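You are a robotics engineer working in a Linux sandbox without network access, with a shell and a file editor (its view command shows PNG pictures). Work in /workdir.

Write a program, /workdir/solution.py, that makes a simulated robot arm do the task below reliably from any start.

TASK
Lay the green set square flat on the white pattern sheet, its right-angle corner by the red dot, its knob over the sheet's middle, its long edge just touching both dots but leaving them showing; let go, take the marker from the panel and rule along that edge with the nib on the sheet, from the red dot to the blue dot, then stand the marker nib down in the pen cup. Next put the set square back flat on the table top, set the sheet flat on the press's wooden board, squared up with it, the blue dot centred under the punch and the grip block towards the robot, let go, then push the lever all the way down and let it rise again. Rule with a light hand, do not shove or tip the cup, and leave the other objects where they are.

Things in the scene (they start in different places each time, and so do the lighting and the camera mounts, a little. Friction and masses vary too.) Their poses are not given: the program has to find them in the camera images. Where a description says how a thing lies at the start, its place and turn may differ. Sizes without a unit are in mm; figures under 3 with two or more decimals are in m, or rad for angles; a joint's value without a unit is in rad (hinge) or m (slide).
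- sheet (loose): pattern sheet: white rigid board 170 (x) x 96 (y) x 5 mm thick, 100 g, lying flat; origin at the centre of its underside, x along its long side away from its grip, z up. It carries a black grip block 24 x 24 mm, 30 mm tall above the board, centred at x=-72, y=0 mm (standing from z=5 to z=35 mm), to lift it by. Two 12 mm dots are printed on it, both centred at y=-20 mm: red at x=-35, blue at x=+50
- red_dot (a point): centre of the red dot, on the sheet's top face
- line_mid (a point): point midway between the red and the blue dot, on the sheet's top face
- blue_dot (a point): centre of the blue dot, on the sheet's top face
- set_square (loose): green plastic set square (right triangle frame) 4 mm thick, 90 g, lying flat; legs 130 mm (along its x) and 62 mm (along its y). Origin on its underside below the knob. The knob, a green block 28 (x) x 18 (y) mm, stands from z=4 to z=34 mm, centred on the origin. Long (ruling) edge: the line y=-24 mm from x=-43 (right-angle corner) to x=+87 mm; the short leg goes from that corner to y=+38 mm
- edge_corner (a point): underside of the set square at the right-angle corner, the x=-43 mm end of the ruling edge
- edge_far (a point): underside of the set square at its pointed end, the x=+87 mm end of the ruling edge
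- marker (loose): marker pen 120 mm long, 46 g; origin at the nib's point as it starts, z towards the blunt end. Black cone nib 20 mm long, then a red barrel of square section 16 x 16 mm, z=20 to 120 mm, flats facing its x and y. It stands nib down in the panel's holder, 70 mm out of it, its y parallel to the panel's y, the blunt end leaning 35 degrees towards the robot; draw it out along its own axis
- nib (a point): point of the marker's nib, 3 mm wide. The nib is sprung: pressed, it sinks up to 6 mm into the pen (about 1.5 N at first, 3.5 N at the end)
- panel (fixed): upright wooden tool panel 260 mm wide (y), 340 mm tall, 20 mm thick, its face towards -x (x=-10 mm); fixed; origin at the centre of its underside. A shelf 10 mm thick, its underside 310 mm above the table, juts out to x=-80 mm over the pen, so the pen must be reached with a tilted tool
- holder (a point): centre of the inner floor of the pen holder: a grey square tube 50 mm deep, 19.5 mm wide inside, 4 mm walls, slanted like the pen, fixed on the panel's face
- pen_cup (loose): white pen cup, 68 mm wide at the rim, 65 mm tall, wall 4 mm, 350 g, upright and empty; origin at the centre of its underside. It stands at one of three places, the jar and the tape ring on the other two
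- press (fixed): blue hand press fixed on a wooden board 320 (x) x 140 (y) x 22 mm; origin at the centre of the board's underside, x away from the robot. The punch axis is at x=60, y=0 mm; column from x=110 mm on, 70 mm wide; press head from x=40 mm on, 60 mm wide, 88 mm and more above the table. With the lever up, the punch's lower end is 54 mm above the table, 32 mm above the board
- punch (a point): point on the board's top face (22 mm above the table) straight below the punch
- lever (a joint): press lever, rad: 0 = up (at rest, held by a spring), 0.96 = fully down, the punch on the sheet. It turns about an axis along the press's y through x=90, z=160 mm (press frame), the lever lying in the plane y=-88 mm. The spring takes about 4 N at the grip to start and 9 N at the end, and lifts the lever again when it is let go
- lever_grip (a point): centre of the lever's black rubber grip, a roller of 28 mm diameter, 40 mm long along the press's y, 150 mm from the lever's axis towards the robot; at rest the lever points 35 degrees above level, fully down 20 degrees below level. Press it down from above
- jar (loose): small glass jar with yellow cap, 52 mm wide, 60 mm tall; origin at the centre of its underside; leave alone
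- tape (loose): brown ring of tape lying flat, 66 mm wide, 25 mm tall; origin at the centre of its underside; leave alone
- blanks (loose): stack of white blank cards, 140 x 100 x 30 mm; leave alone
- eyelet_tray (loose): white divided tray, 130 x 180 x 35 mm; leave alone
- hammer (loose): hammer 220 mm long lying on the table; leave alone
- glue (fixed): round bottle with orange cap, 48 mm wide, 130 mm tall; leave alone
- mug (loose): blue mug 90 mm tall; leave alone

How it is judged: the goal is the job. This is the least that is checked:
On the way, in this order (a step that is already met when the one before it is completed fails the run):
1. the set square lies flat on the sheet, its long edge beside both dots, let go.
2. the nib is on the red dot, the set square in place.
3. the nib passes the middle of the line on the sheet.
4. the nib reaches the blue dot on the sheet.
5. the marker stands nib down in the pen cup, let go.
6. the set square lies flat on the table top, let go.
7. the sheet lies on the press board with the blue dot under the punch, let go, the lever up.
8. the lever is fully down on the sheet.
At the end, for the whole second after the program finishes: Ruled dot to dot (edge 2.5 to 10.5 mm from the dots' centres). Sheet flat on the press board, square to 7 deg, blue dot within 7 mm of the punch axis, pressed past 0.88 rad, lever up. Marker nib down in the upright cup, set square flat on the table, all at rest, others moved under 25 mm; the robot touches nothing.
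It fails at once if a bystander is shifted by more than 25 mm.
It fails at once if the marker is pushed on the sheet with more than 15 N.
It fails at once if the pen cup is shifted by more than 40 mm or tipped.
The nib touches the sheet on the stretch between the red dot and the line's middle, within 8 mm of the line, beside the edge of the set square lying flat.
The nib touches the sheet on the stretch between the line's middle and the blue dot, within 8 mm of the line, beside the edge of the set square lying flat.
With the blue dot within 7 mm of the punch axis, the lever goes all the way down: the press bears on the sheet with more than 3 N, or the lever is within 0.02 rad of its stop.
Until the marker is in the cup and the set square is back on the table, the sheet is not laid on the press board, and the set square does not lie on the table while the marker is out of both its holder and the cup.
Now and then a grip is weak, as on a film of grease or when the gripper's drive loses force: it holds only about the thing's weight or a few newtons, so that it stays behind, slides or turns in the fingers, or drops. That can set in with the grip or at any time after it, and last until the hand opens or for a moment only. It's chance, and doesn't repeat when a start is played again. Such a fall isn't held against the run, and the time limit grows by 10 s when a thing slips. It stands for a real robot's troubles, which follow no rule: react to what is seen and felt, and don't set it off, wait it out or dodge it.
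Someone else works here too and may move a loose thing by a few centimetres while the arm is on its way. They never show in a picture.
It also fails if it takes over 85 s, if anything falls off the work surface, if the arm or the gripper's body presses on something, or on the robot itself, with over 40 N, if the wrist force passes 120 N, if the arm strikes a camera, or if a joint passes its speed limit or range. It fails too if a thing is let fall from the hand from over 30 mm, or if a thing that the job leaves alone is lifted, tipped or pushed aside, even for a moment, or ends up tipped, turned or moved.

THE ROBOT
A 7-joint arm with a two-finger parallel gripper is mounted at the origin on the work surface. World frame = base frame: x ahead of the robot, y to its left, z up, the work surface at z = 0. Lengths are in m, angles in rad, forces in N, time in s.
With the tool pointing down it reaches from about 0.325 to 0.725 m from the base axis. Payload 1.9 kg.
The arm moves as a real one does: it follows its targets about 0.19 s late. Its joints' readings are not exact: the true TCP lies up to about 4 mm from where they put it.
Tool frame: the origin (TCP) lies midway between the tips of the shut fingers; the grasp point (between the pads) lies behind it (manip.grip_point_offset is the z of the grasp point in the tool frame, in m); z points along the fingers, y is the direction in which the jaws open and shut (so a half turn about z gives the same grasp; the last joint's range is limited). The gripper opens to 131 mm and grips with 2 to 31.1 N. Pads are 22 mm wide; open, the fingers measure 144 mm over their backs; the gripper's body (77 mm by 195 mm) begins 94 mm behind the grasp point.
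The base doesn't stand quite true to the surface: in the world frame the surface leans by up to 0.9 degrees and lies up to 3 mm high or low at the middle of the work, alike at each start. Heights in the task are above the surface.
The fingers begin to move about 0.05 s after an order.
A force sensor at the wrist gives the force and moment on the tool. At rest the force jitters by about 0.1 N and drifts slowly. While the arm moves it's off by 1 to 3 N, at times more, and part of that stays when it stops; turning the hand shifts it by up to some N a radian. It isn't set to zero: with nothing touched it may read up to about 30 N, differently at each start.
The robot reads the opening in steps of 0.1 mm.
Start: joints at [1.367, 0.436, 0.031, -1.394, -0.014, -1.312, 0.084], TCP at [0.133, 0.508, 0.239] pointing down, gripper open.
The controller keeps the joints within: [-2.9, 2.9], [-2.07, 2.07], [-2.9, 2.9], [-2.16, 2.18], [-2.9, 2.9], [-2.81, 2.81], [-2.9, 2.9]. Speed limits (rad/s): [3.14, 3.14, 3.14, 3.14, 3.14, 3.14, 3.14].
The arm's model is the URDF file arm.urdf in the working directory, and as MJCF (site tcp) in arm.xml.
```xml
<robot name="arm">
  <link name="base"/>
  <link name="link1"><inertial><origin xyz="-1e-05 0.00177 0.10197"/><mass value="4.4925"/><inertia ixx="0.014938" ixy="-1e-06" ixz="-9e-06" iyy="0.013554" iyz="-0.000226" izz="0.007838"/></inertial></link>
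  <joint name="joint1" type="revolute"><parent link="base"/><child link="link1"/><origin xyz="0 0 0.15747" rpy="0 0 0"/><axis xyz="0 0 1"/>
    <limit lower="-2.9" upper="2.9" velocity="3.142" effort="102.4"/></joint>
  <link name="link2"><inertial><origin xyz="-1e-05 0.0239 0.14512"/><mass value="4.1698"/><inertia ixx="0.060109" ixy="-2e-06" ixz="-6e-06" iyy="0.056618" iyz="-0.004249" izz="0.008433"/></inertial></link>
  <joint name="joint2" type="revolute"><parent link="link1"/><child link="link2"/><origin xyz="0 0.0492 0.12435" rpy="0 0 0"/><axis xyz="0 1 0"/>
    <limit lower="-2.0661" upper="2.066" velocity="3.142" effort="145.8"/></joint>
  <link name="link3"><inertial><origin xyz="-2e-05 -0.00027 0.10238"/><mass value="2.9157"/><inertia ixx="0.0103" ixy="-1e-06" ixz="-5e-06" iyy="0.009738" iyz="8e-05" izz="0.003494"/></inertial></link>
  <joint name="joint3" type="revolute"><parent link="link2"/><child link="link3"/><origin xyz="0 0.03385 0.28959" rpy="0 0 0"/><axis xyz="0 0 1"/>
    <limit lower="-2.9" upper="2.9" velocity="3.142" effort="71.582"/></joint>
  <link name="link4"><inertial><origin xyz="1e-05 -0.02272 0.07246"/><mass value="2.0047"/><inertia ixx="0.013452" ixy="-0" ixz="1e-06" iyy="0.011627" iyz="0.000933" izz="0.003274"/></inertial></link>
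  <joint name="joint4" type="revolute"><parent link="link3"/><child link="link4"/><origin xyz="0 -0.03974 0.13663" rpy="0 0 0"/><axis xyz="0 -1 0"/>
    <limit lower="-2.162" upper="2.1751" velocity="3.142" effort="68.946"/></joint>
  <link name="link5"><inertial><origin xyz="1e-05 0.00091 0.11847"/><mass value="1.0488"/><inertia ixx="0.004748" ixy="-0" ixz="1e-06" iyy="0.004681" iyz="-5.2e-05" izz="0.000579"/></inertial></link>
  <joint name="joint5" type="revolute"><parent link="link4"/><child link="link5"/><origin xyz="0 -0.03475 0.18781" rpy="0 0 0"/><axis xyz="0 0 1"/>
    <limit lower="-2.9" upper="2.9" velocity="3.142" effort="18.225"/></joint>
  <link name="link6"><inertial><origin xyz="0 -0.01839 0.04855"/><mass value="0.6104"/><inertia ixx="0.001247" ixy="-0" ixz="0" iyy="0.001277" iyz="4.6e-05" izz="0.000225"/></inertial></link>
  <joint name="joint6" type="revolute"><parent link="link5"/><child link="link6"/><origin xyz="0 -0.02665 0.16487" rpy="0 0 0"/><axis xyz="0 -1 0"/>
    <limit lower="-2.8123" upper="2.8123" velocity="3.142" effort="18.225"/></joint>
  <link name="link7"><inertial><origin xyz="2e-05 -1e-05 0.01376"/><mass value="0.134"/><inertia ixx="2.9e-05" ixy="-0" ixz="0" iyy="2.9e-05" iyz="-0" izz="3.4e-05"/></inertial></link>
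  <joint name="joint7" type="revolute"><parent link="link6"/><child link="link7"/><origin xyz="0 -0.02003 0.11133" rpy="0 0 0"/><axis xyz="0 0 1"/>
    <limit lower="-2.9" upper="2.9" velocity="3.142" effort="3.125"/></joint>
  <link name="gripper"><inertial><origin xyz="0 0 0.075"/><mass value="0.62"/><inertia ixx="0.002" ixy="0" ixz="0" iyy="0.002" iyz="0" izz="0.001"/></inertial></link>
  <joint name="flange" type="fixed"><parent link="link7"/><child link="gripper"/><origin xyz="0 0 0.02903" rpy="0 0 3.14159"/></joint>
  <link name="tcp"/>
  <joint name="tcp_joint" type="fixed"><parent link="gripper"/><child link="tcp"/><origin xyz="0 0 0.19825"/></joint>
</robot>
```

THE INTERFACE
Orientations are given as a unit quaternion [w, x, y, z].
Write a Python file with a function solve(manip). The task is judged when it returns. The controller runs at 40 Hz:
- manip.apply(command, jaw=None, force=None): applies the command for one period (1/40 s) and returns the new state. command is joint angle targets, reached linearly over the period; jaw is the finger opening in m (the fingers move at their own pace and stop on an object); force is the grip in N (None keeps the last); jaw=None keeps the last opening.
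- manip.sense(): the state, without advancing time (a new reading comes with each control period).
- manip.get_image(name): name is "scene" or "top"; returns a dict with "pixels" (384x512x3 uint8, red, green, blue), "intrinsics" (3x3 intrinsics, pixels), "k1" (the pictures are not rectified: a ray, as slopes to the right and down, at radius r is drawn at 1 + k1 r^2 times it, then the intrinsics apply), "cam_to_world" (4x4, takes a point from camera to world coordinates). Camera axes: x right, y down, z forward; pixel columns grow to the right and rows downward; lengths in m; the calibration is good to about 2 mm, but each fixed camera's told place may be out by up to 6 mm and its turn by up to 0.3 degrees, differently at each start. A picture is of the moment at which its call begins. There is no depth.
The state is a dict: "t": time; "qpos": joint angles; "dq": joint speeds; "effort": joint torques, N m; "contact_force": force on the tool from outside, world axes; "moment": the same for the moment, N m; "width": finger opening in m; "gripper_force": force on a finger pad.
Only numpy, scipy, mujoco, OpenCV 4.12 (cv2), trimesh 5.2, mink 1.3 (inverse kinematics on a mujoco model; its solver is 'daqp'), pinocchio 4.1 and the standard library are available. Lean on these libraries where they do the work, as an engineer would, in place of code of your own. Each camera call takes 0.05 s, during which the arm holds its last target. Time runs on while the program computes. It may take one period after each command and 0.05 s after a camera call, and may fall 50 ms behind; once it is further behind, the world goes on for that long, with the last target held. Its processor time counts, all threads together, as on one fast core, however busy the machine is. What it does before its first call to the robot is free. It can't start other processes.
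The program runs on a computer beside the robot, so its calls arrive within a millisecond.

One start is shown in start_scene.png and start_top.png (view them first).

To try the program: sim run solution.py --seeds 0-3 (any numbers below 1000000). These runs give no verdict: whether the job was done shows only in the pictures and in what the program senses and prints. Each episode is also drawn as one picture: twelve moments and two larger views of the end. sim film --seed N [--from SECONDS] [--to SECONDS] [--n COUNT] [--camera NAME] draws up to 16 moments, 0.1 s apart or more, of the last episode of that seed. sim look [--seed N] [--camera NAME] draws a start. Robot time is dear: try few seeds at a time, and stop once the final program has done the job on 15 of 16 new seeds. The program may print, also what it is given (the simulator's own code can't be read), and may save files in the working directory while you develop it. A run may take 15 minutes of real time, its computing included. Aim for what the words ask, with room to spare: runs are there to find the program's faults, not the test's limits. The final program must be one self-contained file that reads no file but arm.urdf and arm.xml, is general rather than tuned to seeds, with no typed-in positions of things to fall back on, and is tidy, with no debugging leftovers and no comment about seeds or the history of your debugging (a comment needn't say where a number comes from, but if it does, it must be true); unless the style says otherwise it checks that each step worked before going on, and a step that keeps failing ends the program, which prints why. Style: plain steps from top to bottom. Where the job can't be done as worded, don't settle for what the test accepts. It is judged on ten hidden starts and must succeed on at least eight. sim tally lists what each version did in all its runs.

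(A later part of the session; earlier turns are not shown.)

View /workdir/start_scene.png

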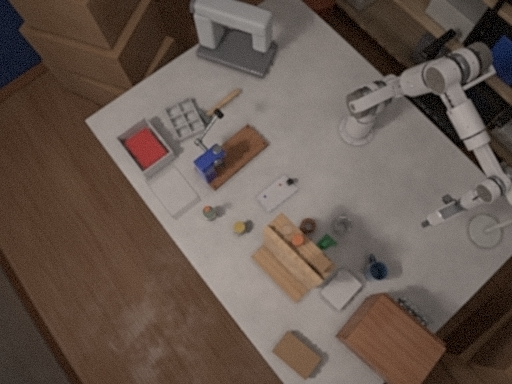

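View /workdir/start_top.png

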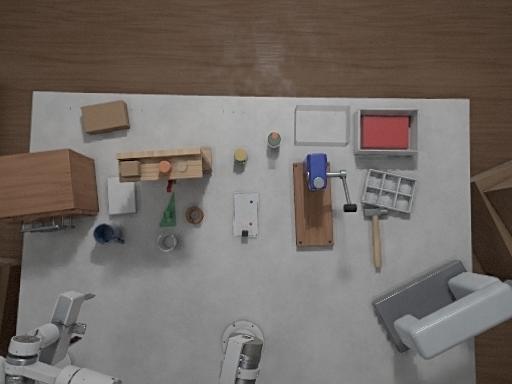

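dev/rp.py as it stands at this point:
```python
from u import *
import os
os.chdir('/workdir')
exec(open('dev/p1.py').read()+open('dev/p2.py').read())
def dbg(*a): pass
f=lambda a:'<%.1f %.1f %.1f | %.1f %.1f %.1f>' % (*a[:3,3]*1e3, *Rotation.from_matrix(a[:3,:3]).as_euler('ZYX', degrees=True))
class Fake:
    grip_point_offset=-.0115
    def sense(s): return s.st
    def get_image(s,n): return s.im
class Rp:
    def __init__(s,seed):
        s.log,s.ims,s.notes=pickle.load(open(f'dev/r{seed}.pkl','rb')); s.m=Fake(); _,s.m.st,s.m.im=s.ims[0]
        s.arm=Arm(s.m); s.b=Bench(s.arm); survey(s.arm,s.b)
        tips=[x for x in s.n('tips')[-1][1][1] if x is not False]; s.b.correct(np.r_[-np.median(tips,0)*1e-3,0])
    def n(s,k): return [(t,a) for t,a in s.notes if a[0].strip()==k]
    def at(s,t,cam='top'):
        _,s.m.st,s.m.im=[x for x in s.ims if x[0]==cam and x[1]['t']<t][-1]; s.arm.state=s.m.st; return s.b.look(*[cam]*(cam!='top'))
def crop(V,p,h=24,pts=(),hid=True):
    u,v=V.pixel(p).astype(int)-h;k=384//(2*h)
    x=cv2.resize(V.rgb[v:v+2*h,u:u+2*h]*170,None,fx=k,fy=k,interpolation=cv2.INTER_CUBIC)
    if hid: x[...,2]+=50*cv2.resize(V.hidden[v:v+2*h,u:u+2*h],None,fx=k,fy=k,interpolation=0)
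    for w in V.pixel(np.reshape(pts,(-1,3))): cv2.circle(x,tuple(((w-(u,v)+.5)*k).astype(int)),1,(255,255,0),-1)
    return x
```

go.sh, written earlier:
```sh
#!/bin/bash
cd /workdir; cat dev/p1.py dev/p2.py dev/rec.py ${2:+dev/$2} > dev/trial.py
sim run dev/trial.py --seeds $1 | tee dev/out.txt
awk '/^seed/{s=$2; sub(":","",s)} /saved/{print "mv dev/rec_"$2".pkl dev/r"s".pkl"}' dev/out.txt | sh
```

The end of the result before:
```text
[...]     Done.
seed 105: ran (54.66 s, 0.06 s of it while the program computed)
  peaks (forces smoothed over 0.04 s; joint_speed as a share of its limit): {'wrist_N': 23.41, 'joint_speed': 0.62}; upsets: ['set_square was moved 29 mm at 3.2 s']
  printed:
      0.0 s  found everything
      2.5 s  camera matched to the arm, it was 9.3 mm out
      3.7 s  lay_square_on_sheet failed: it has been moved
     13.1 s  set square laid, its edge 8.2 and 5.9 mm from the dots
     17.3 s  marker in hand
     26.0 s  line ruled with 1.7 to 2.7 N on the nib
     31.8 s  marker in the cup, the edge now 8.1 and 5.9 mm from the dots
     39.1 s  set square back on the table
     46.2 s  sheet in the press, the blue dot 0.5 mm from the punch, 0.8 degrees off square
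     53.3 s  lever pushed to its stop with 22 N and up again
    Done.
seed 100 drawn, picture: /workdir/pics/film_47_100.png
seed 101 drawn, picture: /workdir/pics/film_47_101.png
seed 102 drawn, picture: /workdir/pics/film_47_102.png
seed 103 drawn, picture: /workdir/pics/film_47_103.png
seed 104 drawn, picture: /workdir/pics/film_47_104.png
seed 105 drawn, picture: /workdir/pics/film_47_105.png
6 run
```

```bash
cd /workdir; grep -E "^(def|class|    def) " solution.py | sort | uniq -d; sim film --seed 103 --from 45.7 --to 45.8 --n 1 --camera top; python3 -c "
import cv2,glob,os
a=cv2.imread(max(glob.glob('pics/part*103.png'),key=os.path.getmtime));print(a.shape)
cv2.imwrite('dev/b.png',cv2.resize(a,None,fx=2,fy=2,interpolation=cv2.INTER_CUBIC))"; cd dev; python3 -c "
from rp import *
o=[]
for sd in (0,2,4,5,7,8,9,11,12,13):
    r=Rp(sd);t=r.n('bottom')[0][0];V=r.at(t);S=r.n('seen')[-1][1][1];p=place(S,RED_DOT);o.append(crop(V,p,32))
    c=spot_centre(V,spot_centre(V,p,.009,.6),.006,.6);V2=r.at(99);print(sd,V.sees(p),(c-p)*1e3,V.sample(sheet_marks(V)[0],c),V2.sample(sheet_marks(V2)[0],c))
save('a.png',grid(o,5))"
```

View /workdir/dev/b.png

View /workdir/dev/a.png

```text
    def moved(p):
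    def room(option):
picture: /workdir/pics/part_2_103.png
(450, 1200, 3)
0 True [0.0248 1.0773 0.    ] 1.3002605 1.358474
2 True [ 1.9161 -1.2668  0.    ] 1.6586157 1.6410576
4 True [ 3.4714 -0.7321  0.    ] 1.3031658 1.2084446
5 True [ 0.198  -0.0749  0.    ] 1.2720844 1.239772
7 True [0.0981 0.6299 0.    ] 1.3806747 1.4777505
8 True [-0.3538 -0.4265  0.    ] 1.432095 1.4443554
9 True [ 0.6248 -0.4066  0.    ] 1.2113202 1.4026064
11 True [-0.414  -2.3585  0.    ] 1.5765355 1.5632846
12 True [0.1405 2.0022 0.    ] 1.2352372 1.2973497
13 True [ 0.4334 -1.2509  0.    ] 1.3522103 1.259655
```

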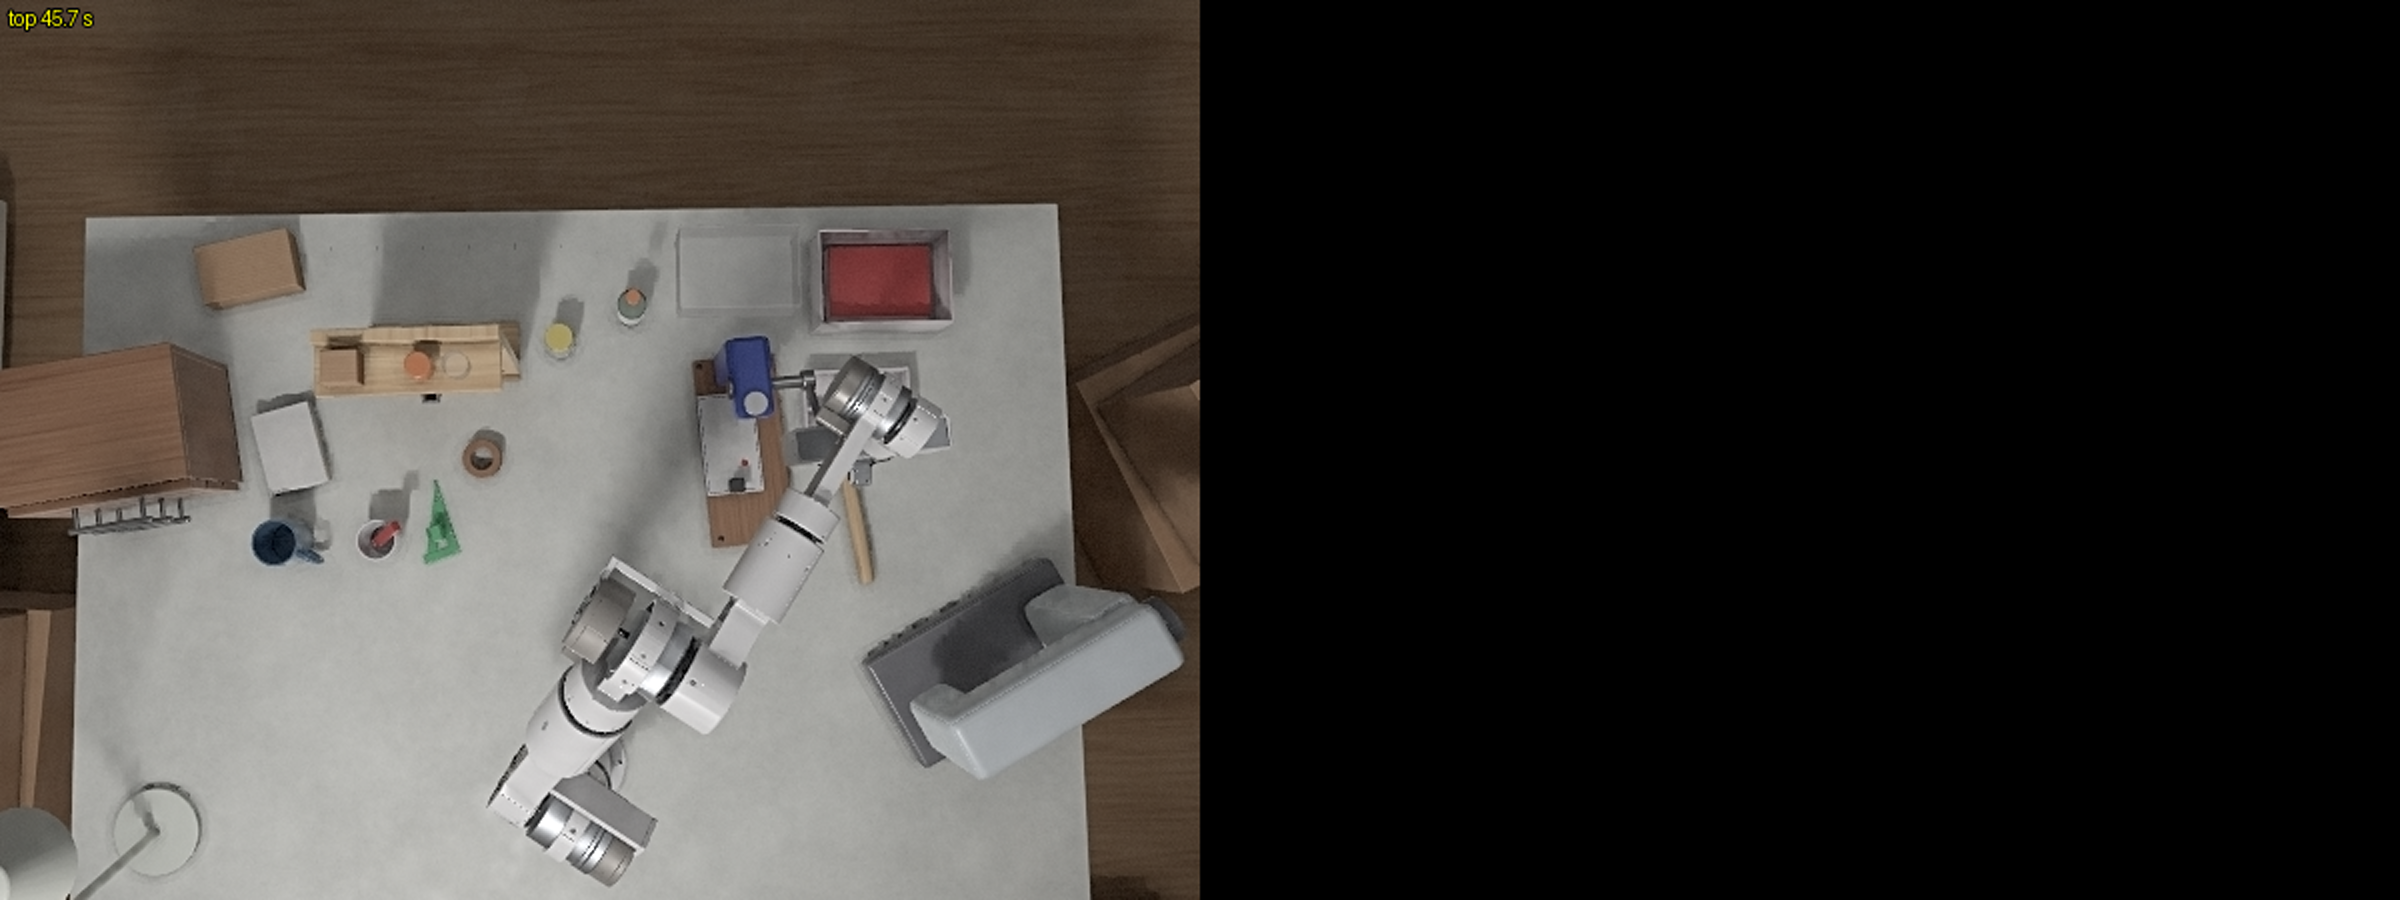

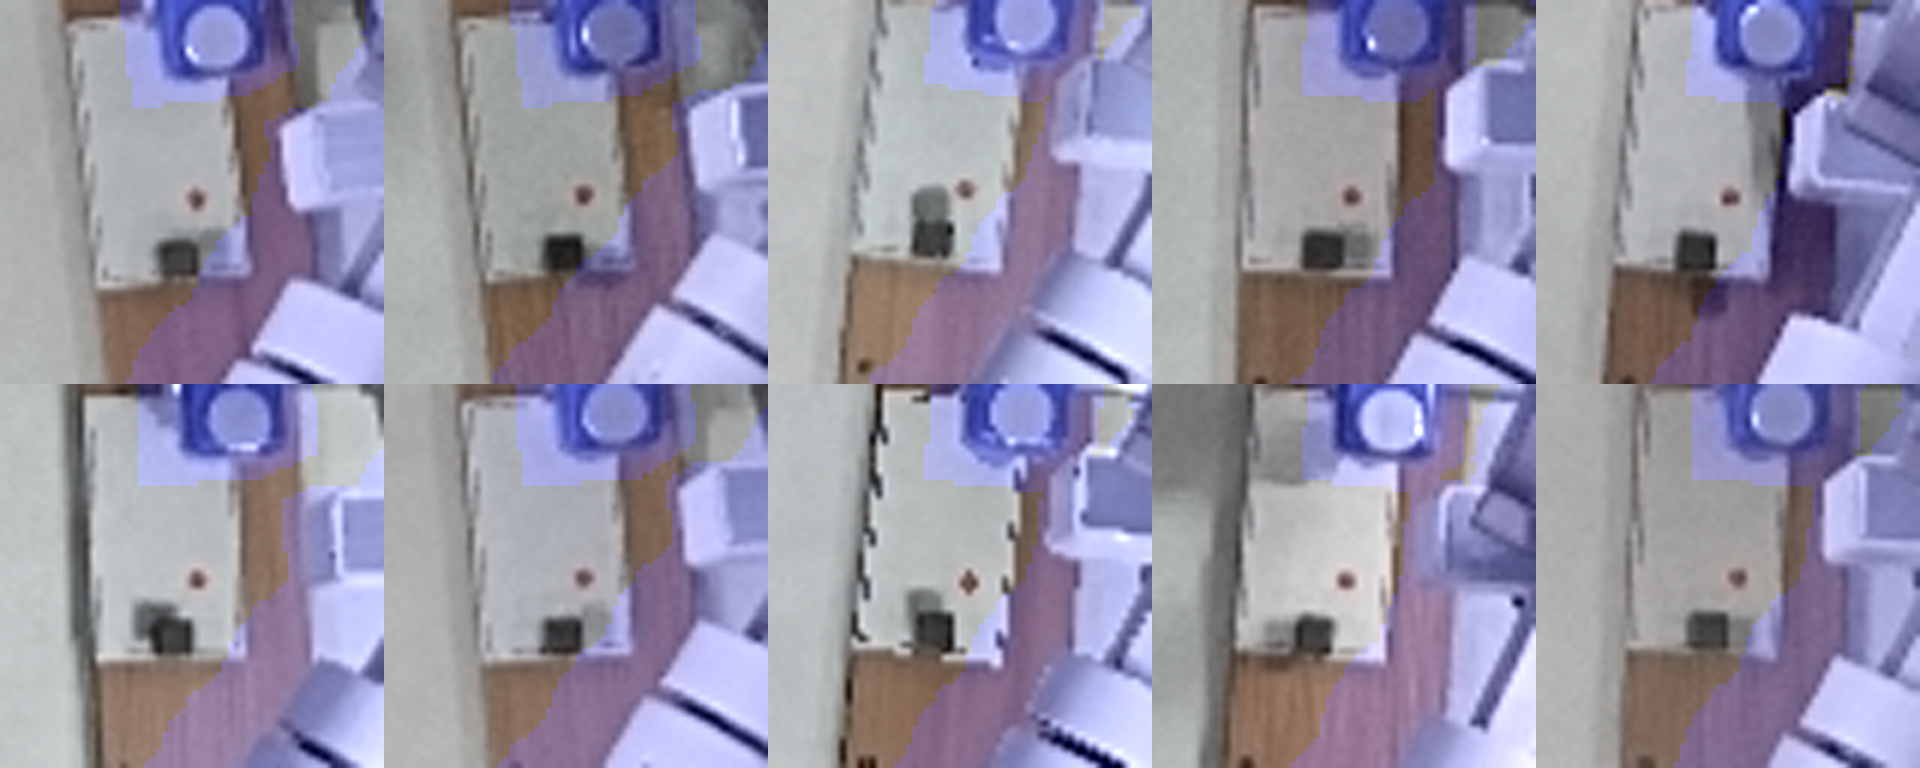

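```bash
cd /workdir/dev && cat p1.py
```

```bash
cd /workdir/dev && sed -n 1,480p p2.py
```

```bash
cd /workdir/dev && sed -n '481,$p' p2.py; cat rp.py go.sh; sim tally
```

```text
"""Rule a line along a set square on a pattern sheet, then punch the sheet in a hand press.

The job is in solve(), at the end. Above it: the shapes of the things, the camera work, the
arm's movements, and one function for each step. Poses are 4x4 matrices in the world frame.
"""
import contextlib
import itertools

import cv2
import mink
import mujoco
import numpy as np
from scipy.optimize import least_squares
from scipy.spatial.transform import Rotation

cv2.setNumThreads(1)

MM = 1e-3
PERIOD = 1 / 40
ORIGIN = np.zeros(3)


class Failed(Exception):
    """A step did not work; the message says why."""


class GaveUp(Exception):
    """A step kept failing."""


# ---------------------------------------------------------------- geometry

def pose(x=0.0, y=0.0, z=0.0, yaw=0.0, pitch=0.0, roll=0.0):
    T = np.eye(4)
    T[:3, :3] = Rotation.from_euler("ZYX", [yaw, pitch, roll]).as_matrix()
    T[:3, 3] = x, y, z
    return T


def shifted(T, x=0.0, y=0.0, z=0.0):
    """The pose T moved along the world axes."""
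    return pose(x, y, z) @ T


def place(T, points):
    return np.asarray(points, float) @ T[:3, :3].T + T[:3, 3]


def relative(A, B):
    """The pose B in the frame A."""
    return np.linalg.solve(A, B)


def yaw_of(T):
    return np.arctan2(-T[0, 1], T[1, 1])


def gap(A, B, points):
    """How far the points of a thing move, at most, between its poses A and B."""
    return np.linalg.norm(place(A, points) - place(B, points), axis=-1).max()


def box(x, y, z):
    """Corners of a box, from its ranges in mm."""
    return np.array(list(itertools.product(x, y, z))) * MM


def prism(outline, z):
    return np.array([(x, y, h) for x, y in outline for h in z]) * MM


def edges(z, *segments):
    """Points and outward normals along level edges (x0, y0, x1, y1 in mm, anticlockwise)."""
    points, normals = [], []
    for x0, y0, x1, y1 in segments:
        length = np.hypot(x1 - x0, y1 - y0)
        count = int(length / 3) + 2
        points += list(np.linspace((x0, y0, z), (x1, y1, z), count) * MM)
        normals += [((y1 - y0) / length, (x0 - x1) / length, 0)] * count
    return np.array(points), np.array(normals)


# ---------------------------------------------------------------- the things, each in its own frame

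SHEET_TOP = 5 * MM
RED_DOT = np.array([-35, -20, 5]) * MM
BLUE_DOT = np.array([50, -20, 5]) * MM
DOT_RADIUS = 6 * MM
BLOCK_TOP = np.array([-72, 0, 35]) * MM
SHEET_MARKS = np.array([RED_DOT, BLUE_DOT, BLOCK_TOP])
SHEET_EDGES = edges(5, (-78, -48, 20, -48), (-85, 40, -85, 22), (-85, -26, -85, -42))  # seen against the board
SHEET_POINTS = box(np.linspace(-85, 85, 8), np.linspace(-48, 48, 7), (0, 5))

RULING_EDGE = -24 * MM
SQUARE_PARTS = [prism([(-43, -24), (87, -24), (53, -8), (-43, -8)], (0, 4)),
                prism([(-43, 38), (87, -24), (50, -24), (-43, 20)], (0, 4)),
                prism([(-14, -24), (87, -24), (-14, 24)], (0, 4)),
                box((-43, -27), (-24, 38), (0, 4)),
                box((-14, 14), (-9, 9), (4, 34))]
SQUARE_EDGES = edges(2, (-39, -24, 70, -24), (70, -15.9, 24, 6), (-43, 34, -43, -20))
SQUARE_CORNERS = prism([(-43, -24), (87, -24), (-43, 38)], (0,))
SQUARE_POINTS = np.vstack(SQUARE_PARTS[:3] + [SQUARE_EDGES[0][::6]])

MARKER_LENGTH = 120 * MM
MARKER_ENDS = box((0,), (0,), (0, 120))
MARKER_AXIS = box((0,), (0,), np.linspace(0, 100, 6))
BARREL = box((-8, 8), (-8, 8), (35, 120))  # the part that looks red
BODY = np.vstack([BARREL, (0, 0, 9 * MM)])  # what shows of it: the nib's very point is too fine
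MARKER_LEAN = np.radians(35)
MARKER_END_HEIGHT = 210 * MM  # of its blunt end while it stands in the holder

SHELF_TOP = 320 * MM
SHELF_EDGES = edges(315, (-80, 125, -80, 25), (-80, -45, -80, -125), (-15, 130, -75, 130))

BOARD_TOP = 22 * MM
BOARD_EDGES = edges(20, (-150, -70, 20, -70), (100, 70, -150, 70), (-160, 50, -160, -50))
PRESS_HEAD = box((36, 165), (-36, 36), (54, 225))
LEVER = pose(90 * MM, -88 * MM, 160 * MM, pitch=np.radians(35))  # at rest, in the press's frame
LEVER_GRIP = np.array([-150, 0, 0]) * MM
LEVER_TRAVEL = 0.96
LEVER_SPRING = 9.0
ROLLER_RADIUS = 14 * MM

CUP_HEIGHT = 65 * MM
CUP_RIM = 32 * MM
CUP_FLOOR = 4 * MM

JAR, TAPE, GLUE, MUG = (28, 60), (33, 25), (28, 130), (55, 90)  # half width and height of their boxes, mm

# Beyond the area that is searched in the pictures, the bench counts as occupied.
KEEP_OUT = [box((330, 1200), (540, 900), (0, 400)), box((0, 1200), (-900, -540), (0, 400)),
            box((850, 1200), (-900, 900), (0, 150))]

PALM = box((-26, 26), (-98, 98), (-165, -105))


# ---------------------------------------------------------------- camera work

class View:
    """One picture, balanced on the grey table, with its camera's geometry."""

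    COLOUR_BLUR = 1.5  # px; the cameras blur colour more than brightness
    GREEN, RED, BLUE, WARM = (-0.7, 1, -0.3), (1, -1.6, 0.6), (-0.5, -0.5, 1), (1, 0, -1)
    AREA = (0.2, 0.85, -0.5, 0.55)  # x and y ranges that are searched: what the arm can reach

    def __init__(self, image, shift=(0, 0, 0)):
        self.K, self.k1 = image["intrinsics"], image["k1"]
        self.camera = shifted(image["cam_to_world"], *shift)
        table = image["pixels"][120:290:5, 120:400:5].reshape(-1, 3)
        self.rgb = cv2.transform(image["pixels"].astype(np.float32), np.diag(1 / np.median(table, axis=0)))
        self.light = cv2.cvtColor(self.rgb, cv2.COLOR_RGB2GRAY)
        self.shade = (cv2.GaussianBlur(self.light, (0, 0), self.COLOUR_BLUR) + 0.02) ** 0.7
        self.hidden = np.zeros(self.light.shape, np.float32)

    def tint(self, colour):
        """How strongly each pixel shows a colour; zero for greys, lit or in shadow."""
        return cv2.transform(self.rgb, np.array([colour], float)) / self.shade

    def pixel(self, points):
        local = (np.asarray(points, float) - self.camera[:3, 3]) @ self.camera[:3, :3]
        ray = local[..., :2] / local[..., 2:]
        drawn = ray * (1 + self.k1 * (ray ** 2).sum(-1, keepdims=True))
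        return drawn * np.diag(self.K)[:2] + self.K[:2, 2]

    def point(self, pixels, z):
        """Where the rays through pixels meet the height z."""
        ray = drawn = (np.asarray(pixels, float) - self.K[:2, 2]) / np.diag(self.K)[:2]
        for _ in range(4):
            ray = drawn / (1 + self.k1 * (ray ** 2).sum(-1, keepdims=True))
        ray = np.concatenate([ray, np.ones_like(ray[..., :1])], -1) @ self.camera[:3, :3].T
        return self.camera[:3, 3] + ray * (z - self.camera[2, 3]) / ray[..., 2:]

    def sample(self, image, points):
        shape = np.shape(points)[:-1]
        pixels = self.pixel(points).astype(np.float32).reshape(-1, (shape or (1,))[-1], 2)
        return cv2.remap(image, pixels, None, cv2.INTER_CUBIC).reshape(shape)

    def hide(self, points):
        """Note that the convex body with these corners blocks the view."""
        hull = cv2.convexHull(self.pixel(points).round().astype(np.int32))
        cv2.fillConvexPoly(self.hidden, hull, 1.0)

    def sees(self, points):
        return self.sample(self.hidden, points) < 0.1

    def plane(self, z, step):
        """A grid of world points at the height z over the searched area."""
        x0, x1, y0, y1 = self.AREA
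        x, y = np.meshgrid(np.arange(x0, x1, step), np.arange(y0, y1, step), indexing="ij")
        return np.dstack([x, y, np.full_like(x, z)])

    def blobs(self, mask, z, smallest, largest):
        """The mask's patches in the searched area, largest first, as world points at the height z."""
        _, labels, stats, centres = cv2.connectedComponentsWithStats(mask.astype(np.uint8))
        areas = stats[:, cv2.CC_STAT_AREA]
        x0, x1, y0, y1 = self.AREA
        found = []
        for k in np.argsort(-areas):
            if k > 0 and smallest <= areas[k] <= largest:
                x, y, _ = self.point(centres[k], z)
                if x0 < x < x1 and y0 < y < y1:
                    u, v, width, height, _ = stats[k]
                    pixels = np.argwhere(labels[v:v + height, u:u + width] == k)[:, ::-1] + (u, v)
                    found.append(self.point(pixels, z))
        return found

    def mismatch(self, colour, parts, near):
        """A function of a pose: the share of the colour around near that the parts leave unexplained."""
        corners = self.pixel(near)
        u0, v0 = np.maximum(corners.min(0) - 6, 0).astype(int)
        u1, v1 = np.minimum(corners.max(0) + 7, self.light.shape[::-1]).astype(int)
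        grid = np.dstack(np.meshgrid(np.arange(u0, u1), np.arange(v0, v1))).reshape(-1, 2).T.astype(np.float32)
        tint = self.tint(colour)[v0:v1, u0:u1]
        other_colour = cv2.dilate((tint < -0.05).astype(np.float32), None)  # may be a thing in front
        visible = 1 - np.maximum(self.hidden[v0:v1, u0:u1], other_colour)
        seen = (np.maximum(tint, 0) * visible).ravel().astype(float)
        seen /= np.linalg.norm(seen) + 1e-9

        def residual(T):
            cover = 0
            for part in parts:
                hull = cv2.convexHull(self.pixel(place(T, part)).astype(np.float32))[:, 0]
                side = np.roll(hull, -1, 0) - hull
                normal = side[:, ::-1] * (1, -1) / (np.hypot(*side.T)[:, None] + 1e-9)
                outside = (normal @ grid - (normal * hull).sum(1)[:, None]).max(0)
                cover = np.maximum(cover, np.clip(0.5 - outside, 0, 1))
            drawn = (cv2.GaussianBlur(cover.reshape(visible.shape), (0, 0), self.COLOUR_BLUR) * visible).ravel()
            return drawn * (drawn @ seen) / (drawn @ drawn + 1e-9) - seen

        return residual

    def snap(self, image, outline, T, reaches, contrast, turn=True):
        """Slide and turn T until its outline lies where the image falls most steeply outwards.

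        Returns the pose and the share of the visible outline that found an edge.
        """
        points, normals = outline
        lever = points[:, 0] * normals[:, 1] - points[:, 1] * normals[:, 0]
        effect = np.column_stack([normals[:, :2], turn * lever / 0.05])
        for reach in reaches:
            steps = np.arange(-reach - 1, reach + 1.1, 0.5) * MM
            rays = place(T, points[:, None] + steps[:, None] * normals[:, None])
            profile = self.sample(image, rays)
            fall = profile[:, :-4] - profile[:, 4:]
            crest = np.maximum(fall - 0.6 * fall.max(1, keepdims=True), 0) + 1e-12
            offset = crest @ steps[2:-2] / crest.sum(1)
            visible = self.sees(rays).all(1)
            weight = usable = visible * (fall.max(1) > contrast) * 1.0
            for _ in range(6):
                move = np.linalg.solve(effect.T * weight @ effect + 0.05 * np.eye(3), effect.T * weight @ offset)
                miss = offset - effect @ move
                weight = usable / (1 + (miss / (1.2 * MM)) ** 2)
            T = T @ pose(move[0], move[1], yaw=move[2] / 0.05)
        return T, (usable * (abs(miss) < 2.5 * MM)).sum() / max(visible.sum(), 1)


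def fit(residual, count):
    """Least squares from zero over count parameters of about a millimetre's effect each."""
    def slopes(x):
        here = residual(x)
        return np.column_stack([(residual(x + step) - here) / 0.2 for step in 0.2 * np.eye(count)])

    return least_squares(residual, np.zeros(count), slopes, x_scale=10.0, ftol=2e-3, max_nfev=12).x


def long_axis(points):
    """Centre and heading of a patch of points."""
    centre = points.mean(0)
    axis = np.linalg.svd(points - centre, full_matrices=False)[2][0]
    return centre, np.arctan2(axis[1], axis[0])


def find_wood(view, name, x_range, half_width, z, outline, allowed):
    """Pose on the table of a fixture that shows a wooden rectangle (mm) at the height z."""
    warm = view.tint(View.WARM)
    grid = view.plane(z, 6 * MM)
    wood = (view.sample(warm - np.maximum(view.tint(View.RED), 0), grid) > 0.12).astype(np.float32)
    u, v = np.mgrid[-35:36, -35:36] * 6.0
    best = (-np.inf, None)
    for yaw in np.radians(np.arange(-24, 25, 4)):
        x, y = u * np.cos(yaw) + v * np.sin(yaw), v * np.cos(yaw) - u * np.sin(yaw)
        outside = np.maximum.reduce([x_range[0] - x, x - x_range[1], abs(y) - half_width])
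        inside, around = outside < 0, (outside > 0) & (outside < 24) & (x < x_range[1] - 30)
        template = inside / inside.sum() - around / around.sum()
        score = cv2.filter2D(wood, -1, template, borderType=cv2.BORDER_CONSTANT) * allowed(grid)
        if score.max() > best[0]:
            best = score.max(), pose(*grid.reshape(-1, 3)[score.argmax(), :2], yaw=yaw)
    T, support = view.snap(warm, outline, best[1], (24, 10, 10), 0.015)
    if best[0] < 0.45 or support < 0.5:
        raise Failed(f"the {name} is not to be seen")
    return T


def find_fixtures(view):
    """Poses of the press and the panel: the wood under the blue body, and the wood away from it."""
    blue = view.blobs(view.tint(View.BLUE) > 0.4, 0.15, 200, 2000)
    if not blue:
        raise Failed("the press is not to be seen")

    def by_press(grid):
        return np.linalg.norm((grid - blue[0].mean(0))[..., :2], axis=-1) < 0.22

    return (find_wood(view, "press board", (-160, 160), 70, BOARD_TOP, BOARD_EDGES, by_press),
            find_wood(view, "panel", (-80, 14), 130, SHELF_TOP, SHELF_EDGES, lambda grid: ~by_press(grid)))


def find_square(view, z):
    """Pose of the set square lying level at the height z."""
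    green = (view.tint(View.GREEN) > 0.1) & (view.rgb[..., 1] > 1.08 * view.rgb[..., 2])
    patches = view.blobs(green, z + 4 * MM, 60, 900)
    if not patches:
        raise Failed("the set square is not to be seen")
    centre, heading = long_axis(patches[0])
    residual = view.mismatch(View.GREEN, SQUARE_PARTS, patches[0])
    guess = min((pose(*centre[:2], z, heading + 0.25 + turn) for turn in (0, np.pi)),
                key=lambda T: np.linalg.norm(residual(T)))
    return follow_square(view, guess, turn=True)


def follow_square(view, guess, turn=False):
    """Pose of the set square near guess, from as much of it as shows; the heading is kept unless turn is set."""
    def moved(p):
        return guess @ pose(p[0] * MM, p[1] * MM, yaw=p[2] / 50 if turn else 0)

    residual = view.mismatch(View.GREEN, SQUARE_PARTS, place(guess, SQUARE_CORNERS))
    T = moved(fit(lambda p: residual(moved(p)), 2 + turn))
    if np.sum(residual(T) ** 2) > (0.12 if turn else 0.4):
        raise Failed("the set square is not seen lying flat where it should be")
    return view.snap(-np.log(view.light + 0.05), SQUARE_EDGES, T, (6, 4), 0.04, turn)[0]


def spot_centre(view, point, radius, level):
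    """Centre of the spot near point that is darker than level (0: the spot, 1: its surround)."""
    steps = np.arange(-radius - 4 * MM, radius + 4.1 * MM, MM)
    x, y = np.meshgrid(steps, steps)
    disc = np.dstack([x, y, 0 * x])[np.hypot(x, y) < radius + 3.5 * MM]
    for _ in range(4):
        light = view.sample(view.light, point + disc)
        dark, bright = np.percentile(light, (15, 85))
        weight = np.clip(level - (light - dark) / (bright - dark + 1e-6), 0, 0.7 * level) + 1e-9
        point = point + weight @ disc / weight.sum()
    return point


def sheet_marks(view):
    """Images that peak on the sheet's red dot, blue dot and grip block; 1 is a clear sighting."""
    def spots(image, size):
        return cv2.morphologyEx(image, cv2.MORPH_TOPHAT, np.ones((size, size), np.uint8))

    dark = -np.log(cv2.blur(view.light, (2, 2), anchor=(0, 0)) + 0.05)
    speck = np.minimum(cv2.dilate(spots(dark, 5), None) / 0.2, 1)
    block = cv2.blur(spots(-np.log(view.light + 0.05), 13), (5, 5))
    return (spots(view.tint(View.RED), 7) * speck / 0.1 * (view.tint(View.RED) > 0.02),
            spots(view.tint(View.BLUE), 7) * speck / 0.1 * (view.tint(View.BLUE) > 0.04),
            block / 0.9)


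def align(model, seen, z):
    """The level pose at the height z that lays the model's points on the seen ones."""
    a, b = (p[:, 0] + 1j * p[:, 1] for p in (model, seen))
    yaw = np.angle(np.vdot(a - a.mean(), b - b.mean()))
    origin = b.mean() - a.mean() * np.exp(1j * yaw)
    return pose(origin.real, origin.imag, z, yaw)


def find_sheet(view, z, last, crowded=False):
    """Pose of the sheet lying level at the height z, from at least two of its dots and block.

    When the set square crowds the dots, only the blue one is dark enough to be told from it.
    """
    marks = sheet_marks(view)
    sightings = [[patch.mean(0) for patch in view.blobs(image > 0.7, z + mark[2], 1, 70)]
                 for image, mark in zip(marks, SHEET_MARKS)]
    colour = np.maximum(view.tint(View.WARM), view.tint(View.BLUE))
    best, most, clear = None, 0.0, None
    for i, j in itertools.combinations(range(3), 2):
        model = SHEET_MARKS[[i, j]]
        spacing = np.linalg.norm((model[0] - model[1])[:2])
        for a, b in itertools.product(sightings[i], sightings[j]):
            if abs(np.linalg.norm((a - b)[:2]) - spacing) < 7 * MM:
                T = align(model, np.array([a, b]), z)
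                points = place(T, SHEET_MARKS)
                visible = view.sees(points)
                shown = np.array([min(view.sample(image, p), 1) for image, p in zip(marks, points)]) * visible
                white = np.mean(view.sample(colour, place(T, 0.85 * SHEET_POINTS)) < 0.12)
                score = shown.sum() + 0.7 * (~visible).sum() + 2 * white
                if last is not None:
                    score -= min(gap(T, last, SHEET_MARKS) / 0.1, 1)
                if (shown > 0.6).sum() >= 2 and score > most:
                    best, most, clear = T, score, shown > 0.6
    if best is None:
        raise Failed("the sheet is not to be seen")
    clear[0] &= not (crowded and clear.all())
    red, blue, block = place(best, SHEET_MARKS)
    centres = np.array([spot_centre(view, red, DOT_RADIUS, 0.6),
                        spot_centre(view, blue, DOT_RADIUS, 0.15 if crowded else 0.6),
                        spot_centre(view, block, 16 * MM, 0.35)])
    return align(SHEET_MARKS[clear], centres[clear], z)


def follow_dots(view, sheet):
    """The sheet's pose, moved to match whichever of its dots shows past the hand."""
    for image, dot in zip(sheet_marks(view)[1::-1], place(sheet, [BLUE_DOT, RED_DOT])):
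        if view.sees(dot + box((-7, 7), (-7, 7), (0,))).all():
            centre = spot_centre(view, spot_centre(view, dot, 9 * MM, 0.6), DOT_RADIUS, 0.6)
            if view.sample(image, centre) < 0.5:
                raise Failed("the sheet is not where it should be")
            return shifted(sheet, *centre - dot)
    return sheet


def find_cup(view, press, last=None):
    """Pose of the pen cup, on the sheet's side of the press: a bright, colourless rim."""
    step, margin = 2 * MM, 21
    grid = view.plane(CUP_HEIGHT, step)
    grid = grid[:, grid[0, :, 1] > press[1, 3]]
    if last is not None:
        grid = grid[abs(grid[:, 0, 0] - last[0, 3]) < 0.11][:, abs(grid[0, :, 1] - last[1, 3]) < 0.11]
    light = view.sample(np.log(view.light + 0.05), grid)
    warm, red = view.tint(View.WARM), view.tint(View.RED)
    coloured = (abs(warm) + abs(view.tint(View.GREEN))) * ((warm < 0) | (red < 0.7 * warm))  # the marker may be in it
    grey = view.sample(coloured + view.hidden, grid) < 0.15

    def around(image, radius, angle):
        i, j = (margin + round(radius / step * f(angle)) for f in (np.cos, np.sin))
        return image[i:len(image) - 2 * margin + i, j:image.shape[1] - 2 * margin + j]

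    score = 0
    angles = np.linspace(0, 2 * np.pi, 32, endpoint=False)
    for angle in angles:
        rim, inner, outer, floor = (around(light, CUP_RIM + d * MM, angle) for d in (0, -6, 6, -20))
        score = score + around(grey, CUP_RIM, angle) * around(grey, 12 * MM, angle) * (
            np.clip(rim - inner, -0.1, 0.1) + np.clip(rim - outer, -0.1, 0.1) + np.clip(rim - floor, -0.1, 0.1))
    score = cv2.GaussianBlur(score / (0.3 * len(angles)), (0, 0), 0.7)
    centres = around(grid, 0, 0)[..., :2]
    if last is not None:
        # The marker or the hand may cover much of the rim: it has moved only if it fits clearly better elsewhere.
        stayed = score[np.linalg.norm(centres - last[:2, 3], axis=-1) < 3 * MM].max()
        if score.max() < max(stayed + 0.2, 0.45):
            return last
    elif score.max() < 0.42:
        raise Failed("the pen cup is not to be seen")
    return pose(*centres.reshape(-1, 2)[score.argmax()])


def find_bystanders(view):
    """Poses and boxes of the small coloured things: jar, tape ring, glue bottle and mug."""
    warm, red = view.tint(View.WARM), view.tint(View.RED)
    found = []
    for patch in view.blobs((warm > 0.11) & (view.hidden == 0), 0, 25, 600):
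        redness = view.sample(red, patch).max() / view.sample(warm, patch).max()
        if redness < 0.7:  # anything redder is the marker
            found.append((patch, *(GLUE if len(patch) < 95 else JAR if redness < 0.2 or len(patch) > 300 else TAPE)))
    found += [(patch, *MUG) for patch in view.blobs((warm < -0.12) & (view.hidden == 0), 0.06, 200, 900)
              if view.sample(view.light, patch).mean() < 0.7]
    return [(pose(*view.point(view.pixel(patch.mean(0)), 0.8 * height * MM)[:2]),
             box((-radius, radius), (-radius, radius), (0, height))) for patch, radius, height in found]


def fit_marker(view, moved, count):
    """Fit the marker's red barrel to the picture; moved gives its pose for count parameters."""
    residual = view.mismatch(View.RED, [BARREL], place(moved(np.zeros(count)), BARREL))
    return moved(fit(lambda p: residual(moved(p)), count))


def red_patches(view, z):
    red = view.tint(View.RED)
    return view.blobs((red > 0.17) & (red > 0.7 * view.tint(View.WARM)) & (view.hidden == 0), z, 24, 400)


def find_marker_in_holder(view, panel):
    """Pose of the marker from the part that shows in front of the shelf; None if it is not there."""
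    for patch in red_patches(view, MARKER_END_HEIGHT):
        local = place(np.linalg.inv(panel), patch)
        x, y, z = local[local[:, 0] < local[:, 0].min() + 14 * MM].mean(0)
        if abs(y) < 15 * MM and -125 * MM < x < -92 * MM:
            return fit_marker(view, lambda p: panel @ pose(x + p[0] * MM, y + p[1] * MM, z, pitch=-MARKER_LEAN)
                              @ pose(z=-MARKER_LENGTH), 2)
    return None


def find_marker_in_cup(view, cup):
    """Pose of the marker standing in the cup and leaning on its rim; None if it is not there."""
    def leaning(heading, lean):
        nib = CUP_RIM - 2 * MM - 8 * MM / np.cos(lean) - (CUP_HEIGHT - CUP_FLOOR) * np.tan(lean)
        return cup @ pose(yaw=heading) @ pose(nib, 0, CUP_FLOOR, pitch=lean)

    for patch in red_patches(view, CUP_HEIGHT):
        spokes = (patch - cup[:3, 3])[:, :2]
        if np.linalg.norm(spokes, axis=1).min() < CUP_RIM - 8 * MM:
            residual = view.mismatch(View.RED, [BARREL], patch)
            heading = min(np.arange(0, 2 * np.pi, np.pi / 8), key=lambda h: np.linalg.norm(residual(leaning(h, 0.45))))
            return fit_marker(view, lambda p: leaning(heading + p[0] / 40, min(0.45 + p[1] / 60, 0.6)), 2)
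    return None


def find_marker_lying(view):
    """Pose of the marker lying on a flat, with its x pointing down."""
    patches = red_patches(view, 8 * MM)
    if not patches:
        raise Failed("the marker is not to be seen")
    centre, heading = long_axis(patches[0])
    if not 74 * MM < np.ptp(patches[0] @ (np.cos(heading), np.sin(heading), 0)) < 102 * MM:
        raise Failed("the marker does not lie flat and in full view")
    middle = pose(*-BARREL.mean(0))
    T = fit_marker(view, lambda p: pose(*centre, heading) @ pose(p[0] * MM, p[1] * MM, 0, p[2] / 50, np.pi / 2)
                   @ middle, 3)
    other_way = T @ np.linalg.inv(middle) @ pose(roll=np.pi) @ middle
    cone = box((0,), (0,), (9, 12, 15))
    return min((T, other_way), key=lambda M: view.sample(view.light, place(M, cone)).mean())


def narrow_dark(light, width):
    """By what share each sample is darker than its row's surround, for things narrower than width samples."""
    return 1 - light / (cv2.morphologyEx(light, cv2.MORPH_CLOSE, np.ones((1, width), np.uint8)) + 1e-6)


def find_marker_in_hand(view, expected, pivot):
    """Pose of the held marker from the two ends of its outline; it may have turned about the pivot, or slid."""
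    low, high = view.point(view.pixel(place(expected, MARKER_ENDS)), place(expected, pivot)[2])
    frame = pose(*(low + high) / 2, np.arctan2(*(low - high)[1::-1]))
    along, across = np.arange(-65, 75, 0.5) * MM, np.arange(-24, 24.1, 1) * MM
    x, y = np.meshgrid(along, across, indexing="ij")
    strip = place(frame, np.dstack([x, y, 0 * x]))
    red = view.sample(view.tint(View.RED) * (1 - view.hidden), strip) * (abs(across) < 9 * MM)
    peak, column = np.unravel_index(red.argmax(), red.shape)
    middle = abs(across - across[column]) < 3.5 * MM
    faint = np.flatnonzero(red[:, column] < 0.3 * red.max())
    if red.max() < 0.12 or not (faint[:1] < peak).any() or not (faint[-1:] > peak).any():
        raise Failed("the marker is not to be made out in the hand")
    back, front = along[faint[faint < peak][-1]], along[faint[faint > peak][0]]
    light = view.sample(view.light, strip)
    fall = -np.gradient(light[:, middle].mean(1))
    dark = narrow_dark(light, 25)[:, middle].mean(1)
    dark = dark > 0.3 * dark[abs(along - front) < 8 * MM].max()
    ends = [along[np.argmax(fall * (abs(along - back) < 7 * MM))],
            along[dark & (along < front + 22 * MM)].max(initial=front)]

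    def moved(p):
        return expected @ pose(*pivot, pitch=p[0] / 70) @ pose(*np.array([p[1], 0, p[2]]) * MM - pivot)

    def misses(p):
        outline = place(np.linalg.inv(frame), view.point(view.pixel(place(moved(p), BODY)), frame[2, 3]))[:, 0]
        return (np.array([outline.min(), outline.max()]) - ends) / MM

    likely = np.array([6.0, 2.5, 4.0])  # turn, shift across and slide, against a miss of 1 mm
    return moved(fit(lambda p: np.append(misses(p), p / likely), 3))


def find_fingertips(view, tool):
    """Where the picture shows the shut, leaning fingers, less where the joints put them."""
    front = place(tool, (11 * MM, 0, 0))
    frame = pose(*front, yaw_of(tool @ DOWN))
    along, across = np.arange(-40, 24, 0.5) * MM, np.arange(-32, 32.1, 0.5) * MM
    x, y = np.meshgrid(along, across, indexing="ij")
    light = view.sample(view.light, place(frame, np.dstack([x, y, 0 * x])))
    bar = narrow_dark(light, 45)
    strength = cv2.blur(bar, (19, 1))[:, 30:-30]
    column = strength.sum(0).argmax()
    profile = strength[:, column]
    full = np.median(profile[8:36])
    tip = 30 + np.argmax(profile[30:] < 0.4 * full)
    if full < 0.2 or tip <= 36:
        return None
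    section = bar[tip - 20:tip - 2].mean(0)
    weight = np.clip(section / section.max() - 0.25, 0, 0.5) * (abs(across - across[column + 30]) < 10 * MM)
    return place(frame, (along[tip], weight @ across / weight.sum(), 0)) - front
```

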